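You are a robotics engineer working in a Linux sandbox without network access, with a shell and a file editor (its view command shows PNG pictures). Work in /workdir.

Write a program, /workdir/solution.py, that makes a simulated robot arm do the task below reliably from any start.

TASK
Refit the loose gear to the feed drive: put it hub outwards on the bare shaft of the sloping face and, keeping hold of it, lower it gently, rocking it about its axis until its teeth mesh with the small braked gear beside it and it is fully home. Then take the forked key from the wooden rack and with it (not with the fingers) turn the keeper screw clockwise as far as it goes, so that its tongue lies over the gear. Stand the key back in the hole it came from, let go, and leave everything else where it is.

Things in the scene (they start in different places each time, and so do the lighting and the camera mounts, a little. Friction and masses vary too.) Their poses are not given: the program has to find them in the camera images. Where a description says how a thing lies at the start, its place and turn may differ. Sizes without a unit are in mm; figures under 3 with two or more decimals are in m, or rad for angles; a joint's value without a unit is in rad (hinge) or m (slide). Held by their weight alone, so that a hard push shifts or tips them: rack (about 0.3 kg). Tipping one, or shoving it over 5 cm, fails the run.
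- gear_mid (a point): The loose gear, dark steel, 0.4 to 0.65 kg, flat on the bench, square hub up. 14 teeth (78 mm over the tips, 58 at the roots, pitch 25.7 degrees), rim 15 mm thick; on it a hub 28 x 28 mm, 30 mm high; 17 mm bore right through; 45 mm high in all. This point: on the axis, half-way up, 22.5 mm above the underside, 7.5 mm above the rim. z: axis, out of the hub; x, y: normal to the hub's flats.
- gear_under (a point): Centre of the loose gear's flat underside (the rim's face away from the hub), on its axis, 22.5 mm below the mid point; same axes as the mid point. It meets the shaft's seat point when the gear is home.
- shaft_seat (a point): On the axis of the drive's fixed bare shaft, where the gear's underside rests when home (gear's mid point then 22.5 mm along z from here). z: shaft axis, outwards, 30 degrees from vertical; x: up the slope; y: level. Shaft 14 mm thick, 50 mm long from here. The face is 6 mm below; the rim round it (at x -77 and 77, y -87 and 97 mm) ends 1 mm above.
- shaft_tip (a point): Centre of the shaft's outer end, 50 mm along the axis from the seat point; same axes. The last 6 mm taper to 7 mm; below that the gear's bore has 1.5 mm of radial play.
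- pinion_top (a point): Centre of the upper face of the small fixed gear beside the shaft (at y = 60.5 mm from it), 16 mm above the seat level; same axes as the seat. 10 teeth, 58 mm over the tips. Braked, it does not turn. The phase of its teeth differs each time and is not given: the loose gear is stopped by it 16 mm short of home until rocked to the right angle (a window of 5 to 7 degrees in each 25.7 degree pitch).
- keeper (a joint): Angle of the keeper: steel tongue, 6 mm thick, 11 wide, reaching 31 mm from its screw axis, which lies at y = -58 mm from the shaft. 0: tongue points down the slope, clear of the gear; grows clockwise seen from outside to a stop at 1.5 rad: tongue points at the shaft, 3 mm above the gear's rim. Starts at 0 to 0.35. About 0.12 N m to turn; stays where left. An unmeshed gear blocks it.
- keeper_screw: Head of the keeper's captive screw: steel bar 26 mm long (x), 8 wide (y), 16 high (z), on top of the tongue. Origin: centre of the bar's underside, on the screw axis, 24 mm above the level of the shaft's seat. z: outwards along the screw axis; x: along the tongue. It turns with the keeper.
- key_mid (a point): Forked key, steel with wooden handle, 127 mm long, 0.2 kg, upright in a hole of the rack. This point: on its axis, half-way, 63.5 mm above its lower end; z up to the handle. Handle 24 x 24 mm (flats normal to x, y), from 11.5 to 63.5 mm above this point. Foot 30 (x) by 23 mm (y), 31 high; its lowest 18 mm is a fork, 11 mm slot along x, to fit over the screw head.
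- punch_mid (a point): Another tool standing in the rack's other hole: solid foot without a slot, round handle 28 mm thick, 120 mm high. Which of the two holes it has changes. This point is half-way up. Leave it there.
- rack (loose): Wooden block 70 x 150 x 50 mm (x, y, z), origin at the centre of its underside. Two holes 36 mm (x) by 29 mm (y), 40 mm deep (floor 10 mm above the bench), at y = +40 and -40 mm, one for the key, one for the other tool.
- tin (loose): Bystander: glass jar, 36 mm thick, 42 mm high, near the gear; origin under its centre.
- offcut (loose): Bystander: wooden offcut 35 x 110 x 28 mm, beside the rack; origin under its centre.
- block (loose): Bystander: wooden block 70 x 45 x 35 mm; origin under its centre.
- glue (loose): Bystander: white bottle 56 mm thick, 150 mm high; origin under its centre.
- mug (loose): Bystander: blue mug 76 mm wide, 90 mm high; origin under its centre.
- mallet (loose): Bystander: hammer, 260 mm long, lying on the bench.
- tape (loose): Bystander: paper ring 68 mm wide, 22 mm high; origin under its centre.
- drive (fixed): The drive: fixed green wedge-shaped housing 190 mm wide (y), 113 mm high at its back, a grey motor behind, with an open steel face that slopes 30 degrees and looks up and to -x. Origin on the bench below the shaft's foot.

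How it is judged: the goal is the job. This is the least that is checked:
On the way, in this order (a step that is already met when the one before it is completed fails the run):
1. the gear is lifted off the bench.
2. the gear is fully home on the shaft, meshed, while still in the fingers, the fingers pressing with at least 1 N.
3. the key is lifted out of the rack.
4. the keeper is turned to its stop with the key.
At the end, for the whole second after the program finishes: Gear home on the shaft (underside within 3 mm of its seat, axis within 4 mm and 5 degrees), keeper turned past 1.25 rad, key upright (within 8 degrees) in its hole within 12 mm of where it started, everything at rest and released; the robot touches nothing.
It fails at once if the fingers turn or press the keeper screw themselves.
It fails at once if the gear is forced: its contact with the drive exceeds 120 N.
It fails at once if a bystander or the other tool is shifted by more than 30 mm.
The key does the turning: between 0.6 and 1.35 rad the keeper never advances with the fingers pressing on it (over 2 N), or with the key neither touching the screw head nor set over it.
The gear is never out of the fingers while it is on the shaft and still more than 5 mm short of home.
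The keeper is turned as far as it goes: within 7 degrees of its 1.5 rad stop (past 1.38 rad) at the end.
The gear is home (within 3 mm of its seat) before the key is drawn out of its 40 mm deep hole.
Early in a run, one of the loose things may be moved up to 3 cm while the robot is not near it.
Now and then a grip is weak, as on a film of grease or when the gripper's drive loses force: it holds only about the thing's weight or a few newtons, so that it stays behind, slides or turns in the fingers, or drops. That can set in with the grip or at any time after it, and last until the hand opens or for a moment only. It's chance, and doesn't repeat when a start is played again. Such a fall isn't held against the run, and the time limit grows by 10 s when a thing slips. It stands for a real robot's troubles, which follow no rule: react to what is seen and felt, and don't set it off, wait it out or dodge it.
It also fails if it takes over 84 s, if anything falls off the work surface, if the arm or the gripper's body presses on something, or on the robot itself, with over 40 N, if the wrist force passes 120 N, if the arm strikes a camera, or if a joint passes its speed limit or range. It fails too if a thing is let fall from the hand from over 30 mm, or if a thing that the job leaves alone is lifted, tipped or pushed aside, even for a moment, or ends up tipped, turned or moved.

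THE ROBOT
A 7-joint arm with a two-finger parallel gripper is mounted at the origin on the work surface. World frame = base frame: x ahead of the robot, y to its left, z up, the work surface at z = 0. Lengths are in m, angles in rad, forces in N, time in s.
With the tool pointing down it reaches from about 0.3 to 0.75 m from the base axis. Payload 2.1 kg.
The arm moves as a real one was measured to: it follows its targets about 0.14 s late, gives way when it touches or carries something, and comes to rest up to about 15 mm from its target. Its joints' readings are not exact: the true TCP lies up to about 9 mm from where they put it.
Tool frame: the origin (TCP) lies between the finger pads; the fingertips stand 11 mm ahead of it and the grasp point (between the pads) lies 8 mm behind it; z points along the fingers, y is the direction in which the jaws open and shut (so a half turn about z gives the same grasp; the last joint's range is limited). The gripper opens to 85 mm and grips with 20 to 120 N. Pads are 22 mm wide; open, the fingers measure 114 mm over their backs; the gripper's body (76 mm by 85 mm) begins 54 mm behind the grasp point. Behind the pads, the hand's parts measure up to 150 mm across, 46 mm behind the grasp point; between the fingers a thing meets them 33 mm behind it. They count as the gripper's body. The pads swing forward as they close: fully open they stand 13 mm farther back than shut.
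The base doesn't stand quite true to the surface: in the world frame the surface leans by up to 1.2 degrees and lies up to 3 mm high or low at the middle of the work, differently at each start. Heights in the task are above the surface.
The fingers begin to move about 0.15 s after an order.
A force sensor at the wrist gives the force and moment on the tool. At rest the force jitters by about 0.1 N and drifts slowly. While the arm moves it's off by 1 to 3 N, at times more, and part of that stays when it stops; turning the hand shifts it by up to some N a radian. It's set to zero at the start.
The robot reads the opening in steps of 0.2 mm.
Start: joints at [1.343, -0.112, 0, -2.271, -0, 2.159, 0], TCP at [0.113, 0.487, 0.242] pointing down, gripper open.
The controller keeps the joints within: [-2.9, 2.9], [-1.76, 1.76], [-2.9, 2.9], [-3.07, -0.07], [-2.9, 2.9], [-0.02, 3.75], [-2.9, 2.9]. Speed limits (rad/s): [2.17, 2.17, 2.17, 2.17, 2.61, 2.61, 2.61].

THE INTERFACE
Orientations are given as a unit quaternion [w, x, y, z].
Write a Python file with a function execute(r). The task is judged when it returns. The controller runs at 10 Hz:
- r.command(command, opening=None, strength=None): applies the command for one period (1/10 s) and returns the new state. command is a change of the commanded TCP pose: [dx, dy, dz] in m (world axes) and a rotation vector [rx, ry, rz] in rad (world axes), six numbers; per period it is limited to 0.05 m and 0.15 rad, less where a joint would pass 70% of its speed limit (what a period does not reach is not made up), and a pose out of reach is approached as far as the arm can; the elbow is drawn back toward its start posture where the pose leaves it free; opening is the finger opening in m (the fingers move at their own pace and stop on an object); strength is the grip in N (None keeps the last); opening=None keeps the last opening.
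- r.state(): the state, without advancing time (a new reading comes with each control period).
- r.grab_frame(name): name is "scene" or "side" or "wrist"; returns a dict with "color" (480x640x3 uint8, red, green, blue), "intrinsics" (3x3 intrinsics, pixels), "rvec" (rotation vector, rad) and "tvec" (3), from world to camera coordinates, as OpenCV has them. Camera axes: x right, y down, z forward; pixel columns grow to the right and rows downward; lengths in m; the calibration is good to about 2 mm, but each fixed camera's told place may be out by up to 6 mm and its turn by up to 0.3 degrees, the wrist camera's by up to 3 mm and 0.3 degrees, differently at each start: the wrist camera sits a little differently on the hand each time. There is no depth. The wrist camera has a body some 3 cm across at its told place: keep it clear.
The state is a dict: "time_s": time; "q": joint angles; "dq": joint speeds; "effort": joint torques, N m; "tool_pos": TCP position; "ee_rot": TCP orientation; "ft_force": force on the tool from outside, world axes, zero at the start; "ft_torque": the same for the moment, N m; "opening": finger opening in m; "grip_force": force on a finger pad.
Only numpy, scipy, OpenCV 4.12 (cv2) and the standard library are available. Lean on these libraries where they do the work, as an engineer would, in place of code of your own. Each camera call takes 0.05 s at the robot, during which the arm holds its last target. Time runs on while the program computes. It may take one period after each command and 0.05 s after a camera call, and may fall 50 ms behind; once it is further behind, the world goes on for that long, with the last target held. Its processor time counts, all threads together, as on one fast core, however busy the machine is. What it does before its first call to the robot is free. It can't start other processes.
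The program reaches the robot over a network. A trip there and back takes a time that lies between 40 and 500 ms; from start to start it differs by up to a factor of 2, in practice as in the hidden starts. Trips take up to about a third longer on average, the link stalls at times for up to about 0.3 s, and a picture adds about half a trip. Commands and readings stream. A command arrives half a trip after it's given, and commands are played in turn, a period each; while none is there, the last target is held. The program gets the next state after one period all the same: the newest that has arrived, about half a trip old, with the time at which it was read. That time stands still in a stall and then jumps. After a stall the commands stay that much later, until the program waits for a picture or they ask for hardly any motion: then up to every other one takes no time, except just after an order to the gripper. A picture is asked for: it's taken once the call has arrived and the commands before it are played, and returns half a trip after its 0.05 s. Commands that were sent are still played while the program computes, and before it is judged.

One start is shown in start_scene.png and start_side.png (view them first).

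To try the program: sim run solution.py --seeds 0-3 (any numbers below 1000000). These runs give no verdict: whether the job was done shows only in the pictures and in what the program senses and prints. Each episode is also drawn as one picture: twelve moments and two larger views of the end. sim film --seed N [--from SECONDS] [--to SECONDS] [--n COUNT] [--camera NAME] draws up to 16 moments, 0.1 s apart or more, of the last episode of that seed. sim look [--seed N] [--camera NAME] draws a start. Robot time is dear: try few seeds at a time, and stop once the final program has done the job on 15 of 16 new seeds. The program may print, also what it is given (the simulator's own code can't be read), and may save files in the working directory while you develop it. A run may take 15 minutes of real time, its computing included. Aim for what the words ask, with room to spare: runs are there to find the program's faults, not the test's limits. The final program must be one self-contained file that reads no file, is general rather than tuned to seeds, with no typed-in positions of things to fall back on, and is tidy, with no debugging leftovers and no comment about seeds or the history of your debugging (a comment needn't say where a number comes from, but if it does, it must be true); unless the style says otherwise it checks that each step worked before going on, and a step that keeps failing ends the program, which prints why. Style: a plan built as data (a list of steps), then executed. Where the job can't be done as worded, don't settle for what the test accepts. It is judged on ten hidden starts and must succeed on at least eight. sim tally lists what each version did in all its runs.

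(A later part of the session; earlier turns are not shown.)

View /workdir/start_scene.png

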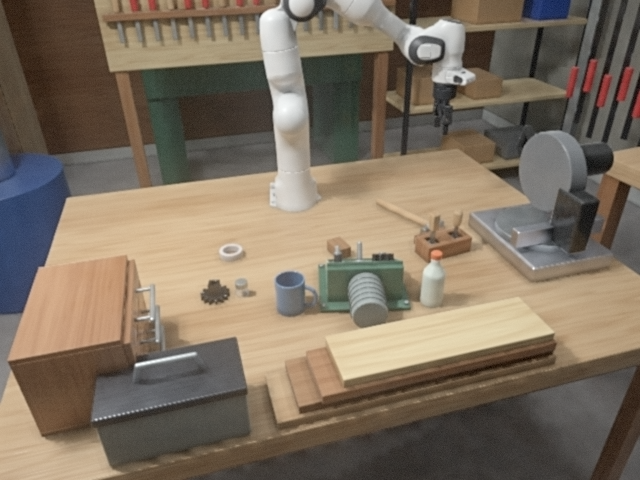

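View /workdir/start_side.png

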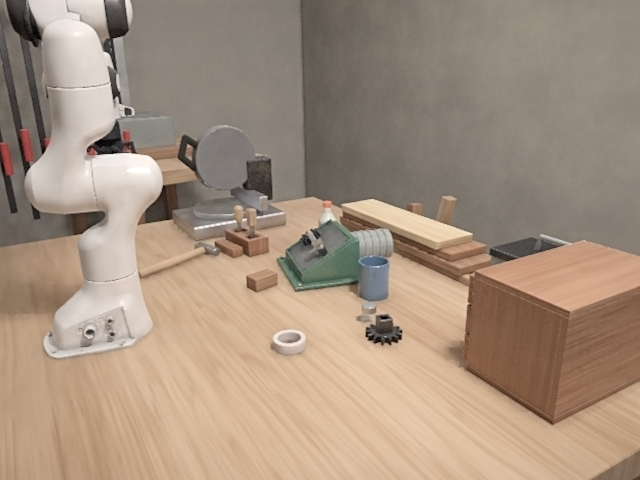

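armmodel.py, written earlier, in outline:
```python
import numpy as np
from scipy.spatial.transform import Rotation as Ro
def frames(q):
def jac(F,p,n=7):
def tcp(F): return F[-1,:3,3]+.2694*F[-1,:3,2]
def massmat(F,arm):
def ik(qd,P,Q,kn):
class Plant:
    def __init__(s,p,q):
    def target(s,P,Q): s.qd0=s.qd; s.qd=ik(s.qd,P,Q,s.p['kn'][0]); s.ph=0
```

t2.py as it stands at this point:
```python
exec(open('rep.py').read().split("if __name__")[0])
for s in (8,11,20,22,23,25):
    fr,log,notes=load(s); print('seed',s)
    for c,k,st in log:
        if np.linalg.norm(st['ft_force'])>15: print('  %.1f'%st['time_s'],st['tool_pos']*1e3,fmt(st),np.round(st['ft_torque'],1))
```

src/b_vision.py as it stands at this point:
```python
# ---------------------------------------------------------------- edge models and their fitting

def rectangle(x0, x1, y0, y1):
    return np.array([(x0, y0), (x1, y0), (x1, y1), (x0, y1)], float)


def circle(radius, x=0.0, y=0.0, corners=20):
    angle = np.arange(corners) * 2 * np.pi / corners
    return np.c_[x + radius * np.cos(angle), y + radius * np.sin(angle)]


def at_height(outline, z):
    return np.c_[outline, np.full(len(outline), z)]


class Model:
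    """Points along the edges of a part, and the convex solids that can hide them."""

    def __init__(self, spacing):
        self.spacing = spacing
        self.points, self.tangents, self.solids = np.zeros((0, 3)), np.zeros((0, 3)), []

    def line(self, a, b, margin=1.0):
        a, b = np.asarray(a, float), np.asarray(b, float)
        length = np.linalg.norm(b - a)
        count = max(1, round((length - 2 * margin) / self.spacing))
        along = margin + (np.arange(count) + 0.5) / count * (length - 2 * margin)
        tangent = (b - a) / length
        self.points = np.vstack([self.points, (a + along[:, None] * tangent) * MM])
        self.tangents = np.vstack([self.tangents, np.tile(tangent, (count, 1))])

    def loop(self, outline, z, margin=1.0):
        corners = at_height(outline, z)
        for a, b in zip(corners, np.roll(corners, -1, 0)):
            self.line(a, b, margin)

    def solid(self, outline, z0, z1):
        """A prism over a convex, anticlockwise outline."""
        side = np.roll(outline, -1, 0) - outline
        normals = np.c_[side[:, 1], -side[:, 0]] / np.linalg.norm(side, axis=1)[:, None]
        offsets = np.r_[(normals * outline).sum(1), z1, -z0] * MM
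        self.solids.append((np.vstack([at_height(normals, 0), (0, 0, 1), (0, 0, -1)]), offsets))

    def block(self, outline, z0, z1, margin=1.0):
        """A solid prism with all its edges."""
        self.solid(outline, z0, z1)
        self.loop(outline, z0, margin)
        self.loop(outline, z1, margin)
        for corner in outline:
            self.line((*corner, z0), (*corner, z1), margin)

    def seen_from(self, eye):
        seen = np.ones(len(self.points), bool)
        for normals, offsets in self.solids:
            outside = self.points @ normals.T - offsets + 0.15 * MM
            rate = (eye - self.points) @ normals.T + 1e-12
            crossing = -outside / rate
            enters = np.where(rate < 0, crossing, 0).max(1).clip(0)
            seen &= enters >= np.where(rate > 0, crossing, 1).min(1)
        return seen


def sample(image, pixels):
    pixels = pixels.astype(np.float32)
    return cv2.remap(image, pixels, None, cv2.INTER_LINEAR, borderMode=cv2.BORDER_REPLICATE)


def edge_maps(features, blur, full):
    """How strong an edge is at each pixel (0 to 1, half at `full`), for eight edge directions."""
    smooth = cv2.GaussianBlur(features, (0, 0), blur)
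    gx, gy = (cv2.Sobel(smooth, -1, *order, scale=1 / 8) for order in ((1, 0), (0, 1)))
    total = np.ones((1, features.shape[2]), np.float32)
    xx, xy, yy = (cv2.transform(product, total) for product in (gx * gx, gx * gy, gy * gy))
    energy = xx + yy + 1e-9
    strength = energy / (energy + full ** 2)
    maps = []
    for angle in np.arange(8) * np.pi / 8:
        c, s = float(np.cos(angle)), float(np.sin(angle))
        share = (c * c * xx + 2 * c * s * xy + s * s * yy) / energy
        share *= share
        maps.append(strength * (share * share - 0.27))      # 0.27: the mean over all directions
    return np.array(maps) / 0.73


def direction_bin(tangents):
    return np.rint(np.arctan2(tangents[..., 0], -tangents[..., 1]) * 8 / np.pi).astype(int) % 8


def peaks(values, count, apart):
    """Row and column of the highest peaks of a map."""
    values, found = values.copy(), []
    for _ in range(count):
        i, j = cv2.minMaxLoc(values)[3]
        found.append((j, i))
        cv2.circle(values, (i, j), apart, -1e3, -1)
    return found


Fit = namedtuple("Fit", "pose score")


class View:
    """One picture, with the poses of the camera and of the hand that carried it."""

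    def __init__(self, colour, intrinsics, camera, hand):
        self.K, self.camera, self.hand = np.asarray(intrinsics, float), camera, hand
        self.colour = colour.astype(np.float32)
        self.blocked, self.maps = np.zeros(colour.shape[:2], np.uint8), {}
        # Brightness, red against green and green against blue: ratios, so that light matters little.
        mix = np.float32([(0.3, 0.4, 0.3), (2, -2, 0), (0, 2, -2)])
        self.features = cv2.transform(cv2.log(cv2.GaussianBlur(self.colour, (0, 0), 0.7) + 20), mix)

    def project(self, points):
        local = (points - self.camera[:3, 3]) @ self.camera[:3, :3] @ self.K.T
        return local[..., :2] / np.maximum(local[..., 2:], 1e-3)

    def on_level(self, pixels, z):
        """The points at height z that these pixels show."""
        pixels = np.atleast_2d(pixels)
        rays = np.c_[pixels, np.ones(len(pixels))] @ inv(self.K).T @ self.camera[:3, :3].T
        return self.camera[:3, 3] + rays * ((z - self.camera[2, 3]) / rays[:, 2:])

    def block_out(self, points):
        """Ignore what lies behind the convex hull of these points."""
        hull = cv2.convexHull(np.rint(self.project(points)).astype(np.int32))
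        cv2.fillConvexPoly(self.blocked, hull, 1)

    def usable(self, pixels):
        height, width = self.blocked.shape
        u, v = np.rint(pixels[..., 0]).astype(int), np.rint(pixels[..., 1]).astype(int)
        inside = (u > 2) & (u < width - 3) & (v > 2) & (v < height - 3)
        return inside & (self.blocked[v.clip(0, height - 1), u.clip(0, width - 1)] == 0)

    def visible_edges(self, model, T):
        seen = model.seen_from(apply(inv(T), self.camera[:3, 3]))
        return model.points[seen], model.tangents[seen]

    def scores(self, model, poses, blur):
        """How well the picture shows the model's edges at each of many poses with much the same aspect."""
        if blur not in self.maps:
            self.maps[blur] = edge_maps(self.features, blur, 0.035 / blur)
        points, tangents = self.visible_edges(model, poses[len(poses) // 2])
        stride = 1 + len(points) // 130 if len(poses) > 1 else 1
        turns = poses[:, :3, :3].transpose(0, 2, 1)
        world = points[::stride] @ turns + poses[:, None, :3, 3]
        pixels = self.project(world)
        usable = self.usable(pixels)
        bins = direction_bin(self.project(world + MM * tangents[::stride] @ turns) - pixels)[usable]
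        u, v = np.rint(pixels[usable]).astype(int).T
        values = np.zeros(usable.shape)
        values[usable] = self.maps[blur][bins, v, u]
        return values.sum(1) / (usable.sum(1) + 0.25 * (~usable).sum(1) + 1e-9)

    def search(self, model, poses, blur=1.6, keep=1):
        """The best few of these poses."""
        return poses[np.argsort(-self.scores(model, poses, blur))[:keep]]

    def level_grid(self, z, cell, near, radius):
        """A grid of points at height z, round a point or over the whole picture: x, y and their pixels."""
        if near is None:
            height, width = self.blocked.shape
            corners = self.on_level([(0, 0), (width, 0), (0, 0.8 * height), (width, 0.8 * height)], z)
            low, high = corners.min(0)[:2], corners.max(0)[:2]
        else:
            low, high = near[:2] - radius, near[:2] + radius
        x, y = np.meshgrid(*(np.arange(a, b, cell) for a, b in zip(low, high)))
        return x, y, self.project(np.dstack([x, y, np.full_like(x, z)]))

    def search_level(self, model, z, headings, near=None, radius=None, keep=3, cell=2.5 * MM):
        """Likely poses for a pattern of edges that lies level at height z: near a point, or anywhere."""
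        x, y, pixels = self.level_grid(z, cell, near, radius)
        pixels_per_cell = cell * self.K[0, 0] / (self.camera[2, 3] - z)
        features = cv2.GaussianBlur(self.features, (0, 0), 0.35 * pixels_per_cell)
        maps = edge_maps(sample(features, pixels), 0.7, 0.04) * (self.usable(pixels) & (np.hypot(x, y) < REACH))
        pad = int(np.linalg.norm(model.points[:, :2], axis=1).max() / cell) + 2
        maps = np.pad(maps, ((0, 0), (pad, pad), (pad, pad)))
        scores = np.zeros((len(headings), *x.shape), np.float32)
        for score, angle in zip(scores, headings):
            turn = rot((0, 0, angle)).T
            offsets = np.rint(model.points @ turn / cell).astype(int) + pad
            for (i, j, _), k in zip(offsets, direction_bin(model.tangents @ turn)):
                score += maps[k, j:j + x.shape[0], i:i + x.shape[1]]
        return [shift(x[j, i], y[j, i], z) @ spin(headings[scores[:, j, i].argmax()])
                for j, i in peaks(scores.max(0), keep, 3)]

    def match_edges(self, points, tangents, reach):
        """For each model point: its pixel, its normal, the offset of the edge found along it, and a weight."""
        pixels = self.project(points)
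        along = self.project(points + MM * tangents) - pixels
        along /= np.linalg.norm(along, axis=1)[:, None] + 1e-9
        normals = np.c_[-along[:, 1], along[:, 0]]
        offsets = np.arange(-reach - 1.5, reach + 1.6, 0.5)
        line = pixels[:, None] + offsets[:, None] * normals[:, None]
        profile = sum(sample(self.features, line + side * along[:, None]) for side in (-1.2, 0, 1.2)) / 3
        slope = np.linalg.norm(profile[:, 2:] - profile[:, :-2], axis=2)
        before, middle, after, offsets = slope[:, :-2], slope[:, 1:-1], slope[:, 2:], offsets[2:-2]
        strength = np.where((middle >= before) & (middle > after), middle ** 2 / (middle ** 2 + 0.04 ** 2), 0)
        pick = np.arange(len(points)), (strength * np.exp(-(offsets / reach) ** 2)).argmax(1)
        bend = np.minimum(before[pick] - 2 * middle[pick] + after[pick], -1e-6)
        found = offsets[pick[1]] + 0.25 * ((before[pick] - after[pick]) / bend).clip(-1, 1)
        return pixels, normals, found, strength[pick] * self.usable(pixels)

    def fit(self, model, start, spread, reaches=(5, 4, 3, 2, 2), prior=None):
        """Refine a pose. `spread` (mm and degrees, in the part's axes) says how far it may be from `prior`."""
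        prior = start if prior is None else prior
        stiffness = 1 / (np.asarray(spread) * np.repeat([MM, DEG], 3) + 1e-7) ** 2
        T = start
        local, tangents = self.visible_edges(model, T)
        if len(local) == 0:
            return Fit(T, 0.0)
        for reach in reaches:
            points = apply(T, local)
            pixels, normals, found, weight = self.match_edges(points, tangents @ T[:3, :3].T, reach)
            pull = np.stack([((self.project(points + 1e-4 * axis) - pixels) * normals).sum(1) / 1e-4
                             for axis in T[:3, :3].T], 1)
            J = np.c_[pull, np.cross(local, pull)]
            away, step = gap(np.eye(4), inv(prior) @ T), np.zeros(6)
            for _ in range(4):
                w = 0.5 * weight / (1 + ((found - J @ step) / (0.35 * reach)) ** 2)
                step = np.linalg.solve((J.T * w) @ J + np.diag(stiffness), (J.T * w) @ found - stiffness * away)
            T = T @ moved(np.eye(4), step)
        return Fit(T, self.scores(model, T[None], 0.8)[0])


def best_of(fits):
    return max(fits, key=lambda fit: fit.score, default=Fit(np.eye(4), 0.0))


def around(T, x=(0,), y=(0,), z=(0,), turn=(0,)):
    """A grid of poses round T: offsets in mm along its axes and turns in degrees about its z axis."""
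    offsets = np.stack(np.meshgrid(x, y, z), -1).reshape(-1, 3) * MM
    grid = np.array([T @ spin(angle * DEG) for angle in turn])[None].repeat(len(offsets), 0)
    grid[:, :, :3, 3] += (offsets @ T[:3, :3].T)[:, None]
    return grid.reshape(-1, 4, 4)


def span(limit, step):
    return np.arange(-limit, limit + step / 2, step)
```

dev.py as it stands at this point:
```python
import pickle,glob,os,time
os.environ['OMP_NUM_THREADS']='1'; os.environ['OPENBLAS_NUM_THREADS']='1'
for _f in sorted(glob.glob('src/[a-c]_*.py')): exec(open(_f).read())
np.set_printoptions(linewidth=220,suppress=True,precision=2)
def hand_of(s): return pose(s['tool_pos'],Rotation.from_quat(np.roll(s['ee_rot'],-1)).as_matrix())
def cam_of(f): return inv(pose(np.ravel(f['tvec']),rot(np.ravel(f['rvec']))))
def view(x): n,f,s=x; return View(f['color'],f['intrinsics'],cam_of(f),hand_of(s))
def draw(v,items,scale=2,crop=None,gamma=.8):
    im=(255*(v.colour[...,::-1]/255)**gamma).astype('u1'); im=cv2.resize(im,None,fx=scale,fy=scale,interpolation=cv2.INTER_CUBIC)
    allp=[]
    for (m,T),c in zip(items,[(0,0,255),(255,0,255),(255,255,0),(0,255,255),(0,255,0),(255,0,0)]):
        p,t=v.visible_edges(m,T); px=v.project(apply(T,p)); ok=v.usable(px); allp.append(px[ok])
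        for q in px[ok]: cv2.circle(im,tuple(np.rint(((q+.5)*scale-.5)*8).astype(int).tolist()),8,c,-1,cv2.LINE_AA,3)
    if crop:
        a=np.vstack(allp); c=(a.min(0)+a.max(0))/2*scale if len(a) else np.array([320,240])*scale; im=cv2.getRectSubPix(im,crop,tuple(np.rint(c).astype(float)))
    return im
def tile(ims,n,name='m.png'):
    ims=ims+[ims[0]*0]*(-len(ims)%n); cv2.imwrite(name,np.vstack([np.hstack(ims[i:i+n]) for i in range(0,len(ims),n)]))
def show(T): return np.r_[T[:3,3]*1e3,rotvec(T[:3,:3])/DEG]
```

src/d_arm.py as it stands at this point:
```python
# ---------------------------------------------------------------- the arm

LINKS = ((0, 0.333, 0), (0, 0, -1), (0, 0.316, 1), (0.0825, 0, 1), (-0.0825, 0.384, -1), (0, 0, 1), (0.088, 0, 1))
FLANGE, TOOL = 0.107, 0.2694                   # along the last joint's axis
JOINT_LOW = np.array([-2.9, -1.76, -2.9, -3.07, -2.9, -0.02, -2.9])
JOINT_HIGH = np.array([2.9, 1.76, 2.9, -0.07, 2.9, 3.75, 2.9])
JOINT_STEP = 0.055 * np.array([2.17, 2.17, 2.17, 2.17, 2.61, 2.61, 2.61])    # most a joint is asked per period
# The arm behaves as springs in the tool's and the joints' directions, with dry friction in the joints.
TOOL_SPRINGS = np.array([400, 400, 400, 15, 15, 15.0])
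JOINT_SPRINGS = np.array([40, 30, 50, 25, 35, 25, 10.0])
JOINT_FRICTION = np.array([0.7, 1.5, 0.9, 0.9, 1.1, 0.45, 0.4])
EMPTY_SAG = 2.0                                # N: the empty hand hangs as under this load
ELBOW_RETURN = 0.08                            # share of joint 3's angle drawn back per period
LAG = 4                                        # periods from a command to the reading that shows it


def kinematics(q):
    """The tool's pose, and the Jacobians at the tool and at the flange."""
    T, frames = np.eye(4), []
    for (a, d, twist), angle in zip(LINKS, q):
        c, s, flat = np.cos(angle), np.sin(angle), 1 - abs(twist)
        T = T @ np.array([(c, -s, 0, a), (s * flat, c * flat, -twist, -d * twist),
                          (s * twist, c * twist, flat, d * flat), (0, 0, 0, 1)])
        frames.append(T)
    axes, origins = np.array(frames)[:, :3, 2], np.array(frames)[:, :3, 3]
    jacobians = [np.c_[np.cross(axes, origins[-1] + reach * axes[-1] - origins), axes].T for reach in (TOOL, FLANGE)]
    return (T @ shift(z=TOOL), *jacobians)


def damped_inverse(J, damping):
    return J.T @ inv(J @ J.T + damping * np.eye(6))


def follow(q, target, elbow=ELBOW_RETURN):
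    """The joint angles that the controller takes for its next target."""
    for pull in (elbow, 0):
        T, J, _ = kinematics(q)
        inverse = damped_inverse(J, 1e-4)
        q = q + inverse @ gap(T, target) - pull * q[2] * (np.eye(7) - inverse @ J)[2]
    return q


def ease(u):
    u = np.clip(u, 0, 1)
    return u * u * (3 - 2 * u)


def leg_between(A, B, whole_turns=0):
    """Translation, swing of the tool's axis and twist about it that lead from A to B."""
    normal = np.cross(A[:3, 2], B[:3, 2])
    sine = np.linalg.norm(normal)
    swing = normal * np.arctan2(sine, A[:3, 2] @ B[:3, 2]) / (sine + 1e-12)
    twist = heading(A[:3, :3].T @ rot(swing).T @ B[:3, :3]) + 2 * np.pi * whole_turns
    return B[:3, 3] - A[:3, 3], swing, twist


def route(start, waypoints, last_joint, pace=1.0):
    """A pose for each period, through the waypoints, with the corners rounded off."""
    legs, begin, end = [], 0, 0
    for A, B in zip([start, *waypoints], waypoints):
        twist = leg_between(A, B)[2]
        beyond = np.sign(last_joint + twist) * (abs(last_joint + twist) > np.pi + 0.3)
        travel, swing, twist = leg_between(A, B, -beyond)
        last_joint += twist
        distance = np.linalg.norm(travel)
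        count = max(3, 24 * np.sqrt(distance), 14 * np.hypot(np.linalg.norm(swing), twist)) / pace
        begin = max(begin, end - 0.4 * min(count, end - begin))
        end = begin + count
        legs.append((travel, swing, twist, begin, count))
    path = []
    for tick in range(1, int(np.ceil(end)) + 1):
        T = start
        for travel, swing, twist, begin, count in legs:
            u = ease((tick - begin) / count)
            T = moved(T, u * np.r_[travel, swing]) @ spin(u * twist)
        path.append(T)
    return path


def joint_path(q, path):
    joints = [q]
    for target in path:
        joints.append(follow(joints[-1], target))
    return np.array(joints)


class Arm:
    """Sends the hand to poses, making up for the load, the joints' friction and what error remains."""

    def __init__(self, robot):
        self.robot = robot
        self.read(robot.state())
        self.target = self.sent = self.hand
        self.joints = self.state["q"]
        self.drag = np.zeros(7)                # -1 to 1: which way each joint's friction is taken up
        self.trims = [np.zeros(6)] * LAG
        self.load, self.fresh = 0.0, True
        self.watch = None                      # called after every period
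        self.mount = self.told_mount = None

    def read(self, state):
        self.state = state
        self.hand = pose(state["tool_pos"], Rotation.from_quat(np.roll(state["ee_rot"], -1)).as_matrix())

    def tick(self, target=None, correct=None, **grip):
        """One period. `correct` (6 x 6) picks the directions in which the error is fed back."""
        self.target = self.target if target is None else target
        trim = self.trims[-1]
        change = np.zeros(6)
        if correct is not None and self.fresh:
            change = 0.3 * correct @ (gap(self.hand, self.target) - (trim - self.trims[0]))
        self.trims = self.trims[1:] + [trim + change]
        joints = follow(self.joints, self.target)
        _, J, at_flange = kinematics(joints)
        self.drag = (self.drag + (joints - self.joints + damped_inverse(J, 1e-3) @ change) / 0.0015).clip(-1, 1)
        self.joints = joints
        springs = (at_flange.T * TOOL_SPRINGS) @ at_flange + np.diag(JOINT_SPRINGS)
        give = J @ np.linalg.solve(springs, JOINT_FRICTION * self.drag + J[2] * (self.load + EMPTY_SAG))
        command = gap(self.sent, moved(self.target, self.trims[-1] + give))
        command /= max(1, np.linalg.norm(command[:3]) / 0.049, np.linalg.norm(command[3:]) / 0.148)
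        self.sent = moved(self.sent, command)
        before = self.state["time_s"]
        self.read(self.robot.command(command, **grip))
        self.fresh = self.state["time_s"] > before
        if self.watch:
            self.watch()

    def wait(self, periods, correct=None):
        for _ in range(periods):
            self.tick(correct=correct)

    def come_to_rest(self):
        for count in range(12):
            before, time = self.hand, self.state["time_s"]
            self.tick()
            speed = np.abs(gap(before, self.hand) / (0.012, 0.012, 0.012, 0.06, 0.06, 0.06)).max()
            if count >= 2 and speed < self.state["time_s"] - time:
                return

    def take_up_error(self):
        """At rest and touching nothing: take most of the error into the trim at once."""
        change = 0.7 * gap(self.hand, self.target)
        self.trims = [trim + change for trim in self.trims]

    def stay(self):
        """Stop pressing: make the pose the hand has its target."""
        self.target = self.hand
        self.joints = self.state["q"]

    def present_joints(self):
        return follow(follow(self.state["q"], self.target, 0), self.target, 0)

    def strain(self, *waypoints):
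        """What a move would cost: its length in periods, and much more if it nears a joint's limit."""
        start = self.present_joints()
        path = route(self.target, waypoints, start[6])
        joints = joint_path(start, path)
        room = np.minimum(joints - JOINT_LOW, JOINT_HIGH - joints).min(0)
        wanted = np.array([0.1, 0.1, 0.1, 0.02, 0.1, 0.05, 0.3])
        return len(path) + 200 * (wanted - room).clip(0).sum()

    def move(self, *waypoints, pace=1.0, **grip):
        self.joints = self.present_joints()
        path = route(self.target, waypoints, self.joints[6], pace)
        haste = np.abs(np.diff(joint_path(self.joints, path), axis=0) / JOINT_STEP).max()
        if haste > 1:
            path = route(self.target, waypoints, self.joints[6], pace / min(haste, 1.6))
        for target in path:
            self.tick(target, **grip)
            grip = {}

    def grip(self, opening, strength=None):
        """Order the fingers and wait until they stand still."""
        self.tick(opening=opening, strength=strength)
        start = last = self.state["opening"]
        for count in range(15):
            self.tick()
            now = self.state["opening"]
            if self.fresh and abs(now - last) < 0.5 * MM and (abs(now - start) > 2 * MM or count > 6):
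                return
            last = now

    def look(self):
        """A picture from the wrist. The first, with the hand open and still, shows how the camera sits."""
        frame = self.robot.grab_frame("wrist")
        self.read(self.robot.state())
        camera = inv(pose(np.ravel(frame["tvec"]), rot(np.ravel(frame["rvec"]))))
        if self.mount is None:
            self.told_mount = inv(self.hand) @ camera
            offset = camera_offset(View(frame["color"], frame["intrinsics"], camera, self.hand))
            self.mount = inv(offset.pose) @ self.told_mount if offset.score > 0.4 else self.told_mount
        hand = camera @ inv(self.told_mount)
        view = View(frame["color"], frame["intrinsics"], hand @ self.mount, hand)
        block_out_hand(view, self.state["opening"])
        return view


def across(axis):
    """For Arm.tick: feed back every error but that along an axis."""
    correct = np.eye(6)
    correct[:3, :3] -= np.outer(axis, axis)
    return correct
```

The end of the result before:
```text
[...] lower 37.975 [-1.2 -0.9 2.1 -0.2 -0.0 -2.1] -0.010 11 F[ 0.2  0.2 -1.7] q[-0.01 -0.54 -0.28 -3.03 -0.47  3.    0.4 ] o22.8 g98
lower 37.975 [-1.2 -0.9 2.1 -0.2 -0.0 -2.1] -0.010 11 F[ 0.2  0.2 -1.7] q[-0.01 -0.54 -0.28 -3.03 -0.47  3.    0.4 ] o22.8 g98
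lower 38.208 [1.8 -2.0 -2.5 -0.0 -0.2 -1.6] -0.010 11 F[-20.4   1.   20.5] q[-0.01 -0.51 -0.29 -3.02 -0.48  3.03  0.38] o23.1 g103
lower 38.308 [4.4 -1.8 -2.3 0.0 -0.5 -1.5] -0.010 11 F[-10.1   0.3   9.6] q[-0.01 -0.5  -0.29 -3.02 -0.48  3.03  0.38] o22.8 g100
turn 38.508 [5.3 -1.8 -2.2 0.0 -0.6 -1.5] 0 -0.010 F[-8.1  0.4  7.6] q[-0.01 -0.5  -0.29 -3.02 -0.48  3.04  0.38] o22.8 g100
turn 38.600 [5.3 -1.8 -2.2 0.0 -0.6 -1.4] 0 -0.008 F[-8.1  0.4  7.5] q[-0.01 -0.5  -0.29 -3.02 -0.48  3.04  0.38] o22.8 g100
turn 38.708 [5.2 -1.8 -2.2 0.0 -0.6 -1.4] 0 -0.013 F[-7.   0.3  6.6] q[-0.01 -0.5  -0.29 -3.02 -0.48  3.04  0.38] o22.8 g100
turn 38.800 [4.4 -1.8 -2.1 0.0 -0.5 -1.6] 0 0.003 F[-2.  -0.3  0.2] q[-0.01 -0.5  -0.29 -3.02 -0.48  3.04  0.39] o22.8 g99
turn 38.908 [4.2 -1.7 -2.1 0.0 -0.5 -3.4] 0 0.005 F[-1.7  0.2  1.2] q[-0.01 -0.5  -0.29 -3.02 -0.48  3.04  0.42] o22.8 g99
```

```bash
cd /workdir; cat > t2.py <<'E'
exec(open('rep.py').read().split("if __name__")[0])
ims=[]
for s in (22,3,21,23,25,9):
    fr,log,notes=load(s)
    n=[n for n in notes if n[0]=='rack'][0]; v=mkview(fr,n[-1]); k,h,e=sight_key(v,n[1])
    ims.append(draw(v,[(HANDLE,n[1]@HOLES[0]),(HANDLE,n[1]@HOLES[1]),(PUNCH_TOP,n[1]@HOLES[0]),(PUNCH_TOP,n[1]@HOLES[1])],2.6,(660,500),1))
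tile(ims,3)
E
python3 t2.py
```

View /workdir/m.png

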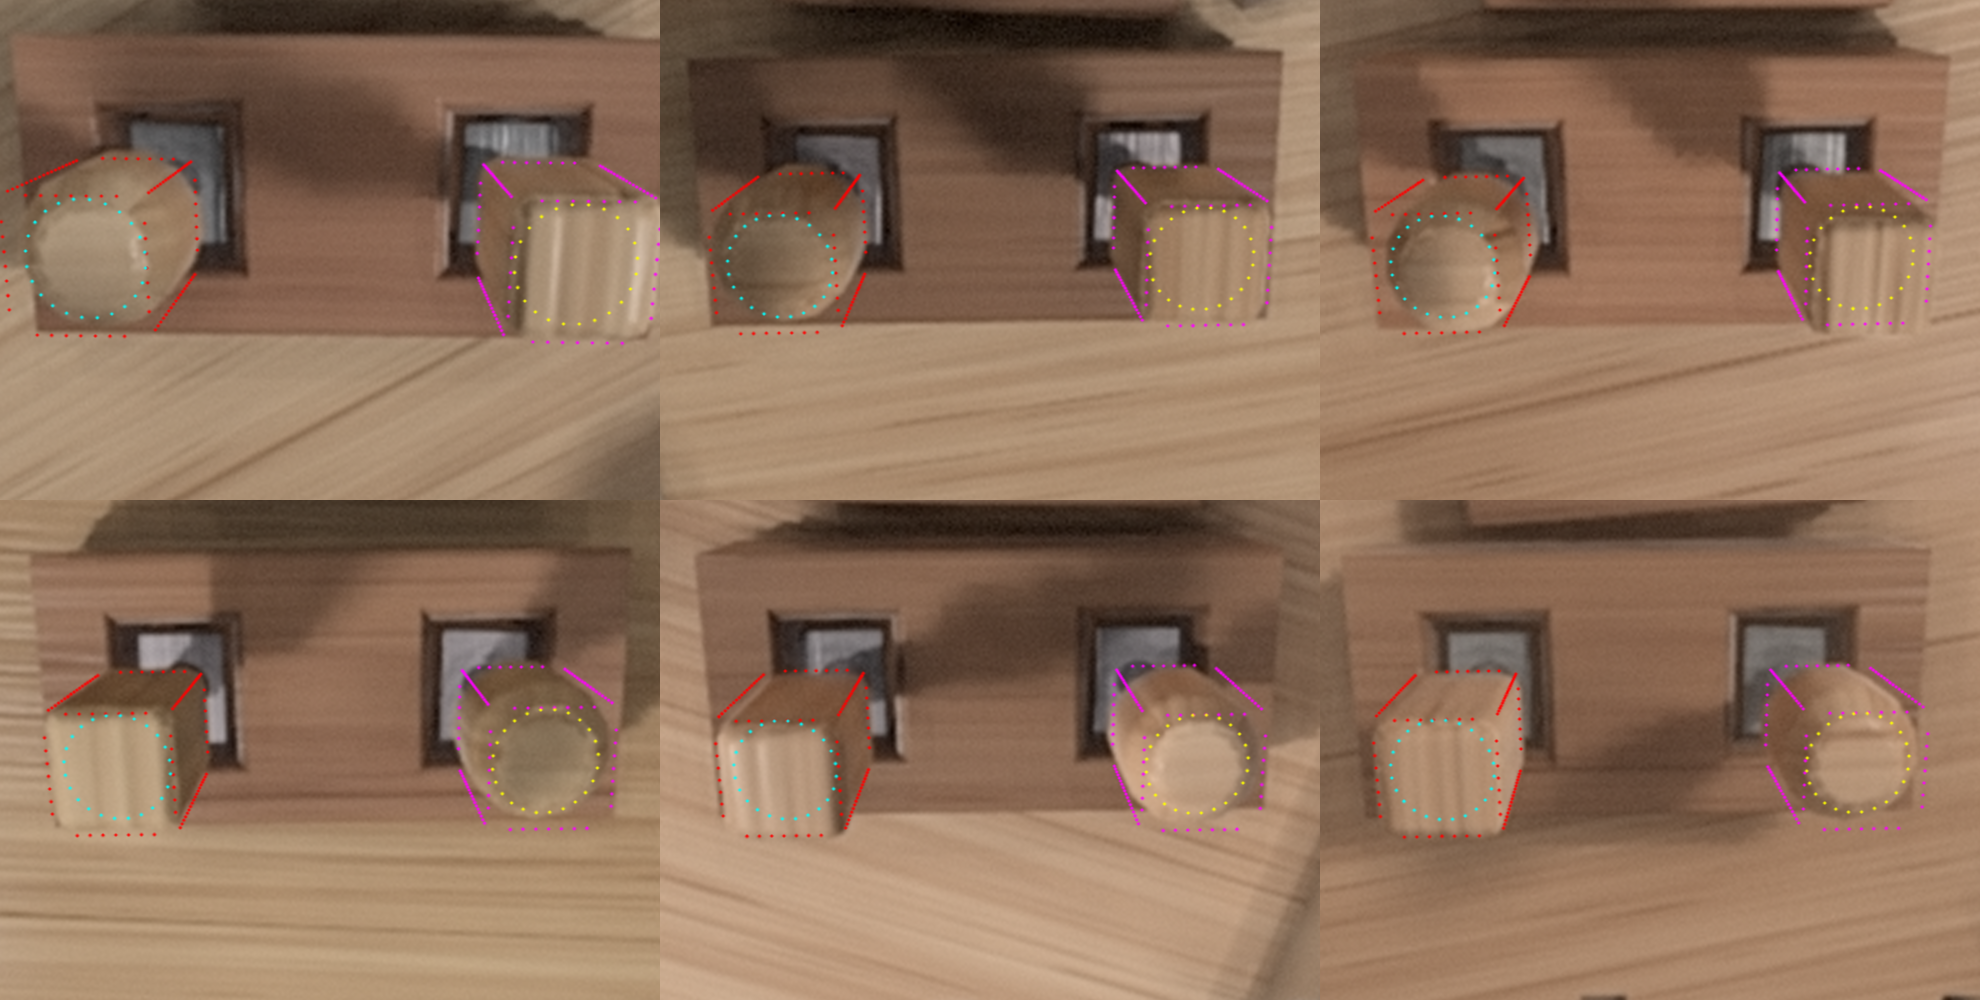

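```bash
cd /workdir; python3 - <<'E'
s=open('src/b_vision.py').read()
s=s.replace('''    def scores(self''','''    def silhouette(self, points, T):
        """The outline that the convex hull of these points (mm) shows at pose T, as a model."""
        hull = points[cv2.convexHull(np.float32(self.project(apply(T, points * MM))), returnPoints=False)[:, 0]]
        ring = np.vstack([hull, hull[:1]])
        along = np.r_[0, np.linalg.norm(np.diff(self.project(apply(T, ring * MM)), axis=0), axis=1).cumsum()]
        stations = np.linspace(0, along[-1], 80, endpoint=False)
        here, onward = (np.stack([np.interp(stations + step, along, axis) for axis in ring.T], 1) for step in (0, 0.1))
        model = Model(0)
        model.points, model.tangents = here * MM, (onward - here) / np.linalg.norm(onward - here, axis=1)[:, None]
        return model

    def scores(self''')
open('src/b_vision.py','w').write(s)
E
cat > t2.py <<'E'
exec(open('rep.py').read().split("if __name__")[0])
from scipy.optimize import minimize
D=[]
for s in (1,3,4,8,9,11,20,21,22,23,24,25):
    fr,log,notes=load(s); hole=HOLES[int([n for n in notes if n[0]=='key'][-1][1][1,3]>0)]; other=HOLES[hole is HOLES[0]]
    for n in notes:
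        if n[0]=='rack' and fr[n[-1][1]][2]['opening']>.03: D.append((s,mkview(fr,n[-1]),n[1]@hole,n[1]@other)); rack=n[1]
        if n[0]=='end': v=mkview(fr,n[-1]); r=spot_rack(v,rack).pose; D.append((s,v,r@hole,r@other))
def box(p):
    w,z0,z1,r=p; sph=np.array([(np.cos(a)*np.cos(b),np.sin(a)*np.cos(b),np.sin(b)) for a in np.arange(12)*np.pi/6 for b in np.radians([-90,-60,-30,0,30,60,90])])
    return (prism(rectangle(r-w,w-r,r-w,w-r),z0+r,z1-r)[:,None]/MM+r*sph).reshape(-1,3)
def barrel(p): return np.vstack([at_height(circle(r,corners=16),z) for r,z in zip(p[:4],(p[4],p[5],p[6],120))])
def sc(v,pts,T): return v.scores(v.silhouette(pts,T),around(T,span(2.4,.6),span(2.4,.6)),.8).max()
def opt(fn,p,k,steps):
    f=lambda p:np.mean([sc(d[1],fn(p),d[k]) for d in D]); p=np.array(p,float); b=f(p); print(b)
    for rnd in range(4):
        for i in range(len(p)):
            for sg in(1,-1):
                while True:
                    q=p.copy();q[i]+=sg*steps[i]/(1+rnd//2); c=f(q)
                    if c>b: p,b=q,c
                    else: break
    print(p,b); return p
pb=opt(box,[12,75,127,3],2,[.4,1.5,1.5,.8]); pp=opt(barrel,[10,14,13.5,10,70,88,108],3,[.7,.5,.5,.7,3,4,3])
for s,v,K,P in D: print(s,np.array([sc(v,box(pb),K),sc(v,box(pb),P),sc(v,barrel(pp),P),sc(v,barrel(pp),K)]))
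E
python3 t2.py
```

```text
0.40879689078735054
[ 11.6   77.25 127.     3.  ] 0.44905153580443247
0.36783153356759846
[  8.6  14.   14.   10.   68.5  86.  111. ] 0.4135950913623052
1 [0.59 0.19 0.44 0.27]
1 [0.62 0.18 0.46 0.3 ]
3 [0.37 0.43 0.42 0.09]
3 [0.33 0.21 0.43 0.12]
4 [0.5  0.2  0.35 0.19]
4 [0.57 0.16 0.34 0.22]
8 [0.34 0.26 0.42 0.18]
8 [0.5  0.17 0.47 0.29]
9 [0.48 0.17 0.4  0.25]
9 [0.4  0.16 0.35 0.22]
11 [0.61 0.33 0.39 0.32]
11 [0.43 0.15 0.38 0.25]
20 [0.46 0.18 0.28 0.23]
20 [0.51 0.15 0.44 0.21]
21 [0.33 0.28 0.39 0.08]
21 [0.37 0.17 0.44 0.17]
22 [0.35 0.3  0.48 0.15]
22 [0.33 0.35 0.47 0.13]
22 [0.43 0.17 0.43 0.17]
23 [0.37 0.32 0.43 0.17]
23 [0.46 0.16 0.45 0.24]
24 [0.61 0.29 0.44 0.33]
24 [0.36 0.12 0.39 0.16]
25 [0.42 0.27 0.36 0.22]
25 [0.48 0.22 0.51 0.24]
```

```bash
cd /workdir; cat > ctl2.py <<'E'
import os; os.environ['OMP_NUM_THREADS']='1'; os.environ['OPENBLAS_NUM_THREADS']='1'
import armmodel as am, pickle, sys
from multiprocessing import Pool
exec(open('src/a_base.py').read())
SRC=open('src/d_arm.py').read()
PF=pickle.load(open('arm.pkl','rb'))
class Mock:
    def __init__(s,rng,q):
        p={k:v*(1+.12*rng.standard_normal(len(v))) for k,v in PF.items()}; s.pl=am.Plant(p,q); F=am.frames(q); s.P=am.tcp(F); s.Q=F[-1,:3,:3]; s.h=[q]*80; s.d=int(rng.uniform(.1,.28)/.005); s.t=0
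    def state(s):
        q=s.h[-1-s.d]; F=am.frames(q); return dict(q=q,time_s=s.t,tool_pos=am.tcp(F),ee_rot=np.roll(Rotation.from_matrix(F[-1,:3,:3]).as_quat(),1))
    def command(s,c,**k):
        s.P=s.P+c[:3]; s.Q=rot(c[3:])@s.Q; s.pl.target(s.P,s.Q); s.t+=.1
        for i in range(20): s.pl.step(); s.h.append(s.pl.q)
        return s.state()
def trial(a):
    seed,o=a; rng=np.random.default_rng(seed); q=am.Q0; g=dict(globals())
    exec(SRC.replace('0.3 * correct',f"{o[0]} * correct").replace('LAG = 4',f'LAG = {o[1]}').replace('/ 0.0015',f'/ {o[2]}').replace('JOINT_FRICTION * self.drag',f'{o[3]}*JOINT_FRICTION * self.drag').replace('1e-3) @ change',f'1e-3) @ change*{o[4]}'),g)
    p0=np.array([.45,rng.choice([-.3,.3]),.27])
    for i in range(1,41): u=min(1,i/20); q=am.ik(q,am.tcp(am.frames(am.Q0))*(1-u)+u*p0,rot((0,0,1.34*(1-u)))@FLIP[:3,:3],.079)
    m=Mock(rng,q); A=g['Arm'](m); m.pl.F[2]=-2; A.load=2*rng.uniform(.8,1.2)
    S=shift(rng.uniform(.46,.63),rng.uniform(-.12,.12),.078)@spin(rng.uniform(-.4,.4))@SLOPE@shift(0,-.058,.024+.097)
    A.move(S@shift(.025,0,.04)@FLIP); A.come_to_rest(); A.take_up_error()
    A.move(S@shift(z=.036)@FLIP,S@shift(z=.026)@FLIP); A.come_to_rest(); L=g['across'](S[:3,2]); A.wait(o[5],L); out=[]
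    for i in range(16):
        A.tick(A.target@shift(z=.0015),L)
        if i in(3,6,9,15): out.append(abs(apply(inv(S),am.tcp(am.frames(m.pl.q)))[1])*1e3)
    return out
if __name__=='__main__':
    np.set_printoptions(linewidth=200,suppress=True,precision=2); pool=Pool(4)
    for o in [(.3,4,.0015,1,1,3),(.3,4,.0015,1,1,8),(.2,4,.0015,1,1,5),(.2,5,.003,1,1,5),(.3,5,.003,1,1,5),(.2,5,.0015,1,0,5),(.3,5,.0015,1,0,5),(.3,5,.0015,1,.3,5),(.12,5,.0015,1,1,5),(.3,5,.003,.85,.5,5),(.3,5,.003,1,.5,0),(.3,5,.006,1,1,5)]:
        r=np.array(pool.map(trial,[(s,o) for s in range(64)])); print(o,np.median(r,0),np.percentile(r,92,0))
E
time python3 ctl2.py
```

```text
(0.3, 4, 0.0015, 1, 1, 3) [0.38 0.42 0.27 0.13] [1.82 1.19 1.14 0.74]
(0.3, 4, 0.0015, 1, 1, 8) [0.44 0.48 0.27 0.15] [1.52 1.47 1.27 1.  ]
(0.2, 4, 0.0015, 1, 1, 5) [0.52 0.42 0.33 0.2 ] [1.71 1.41 1.27 0.77]
(0.2, 5, 0.003, 1, 1, 5) [0.42 0.39 0.39 0.24] [1.47 1.28 1.11 0.74]
(0.3, 5, 0.003, 1, 1, 5) [0.46 0.37 0.37 0.19] [1.24 1.21 1.19 0.62]
(0.2, 5, 0.0015, 1, 0, 5) [0.45 0.38 0.33 0.18] [1.18 1.44 1.75 1.36]
(0.3, 5, 0.0015, 1, 0, 5) [0.41 0.32 0.35 0.14] [1.17 1.46 1.66 1.35]
(0.3, 5, 0.0015, 1, 0.3, 5) [0.37 0.42 0.37 0.16] [1.44 1.3  1.32 0.97]
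(0.12, 5, 0.0015, 1, 1, 5) [0.57 0.52 0.38 0.31] [1.92 1.62 1.57 1.  ]
(0.3, 5, 0.003, 0.85, 0.5, 5) [0.35 0.45 0.32 0.23] [1.25 1.07 1.25 0.81]
(0.3, 5, 0.003, 1, 0.5, 0) [0.54 0.47 0.29 0.14] [1.8  1.46 1.03 0.57]
(0.3, 5, 0.006, 1, 1, 5) [0.33 0.3  0.32 0.16] [0.88 1.12 1.35 0.86]

real	1m19.410s
user	4m51.076s
sys	0m0.357s
```

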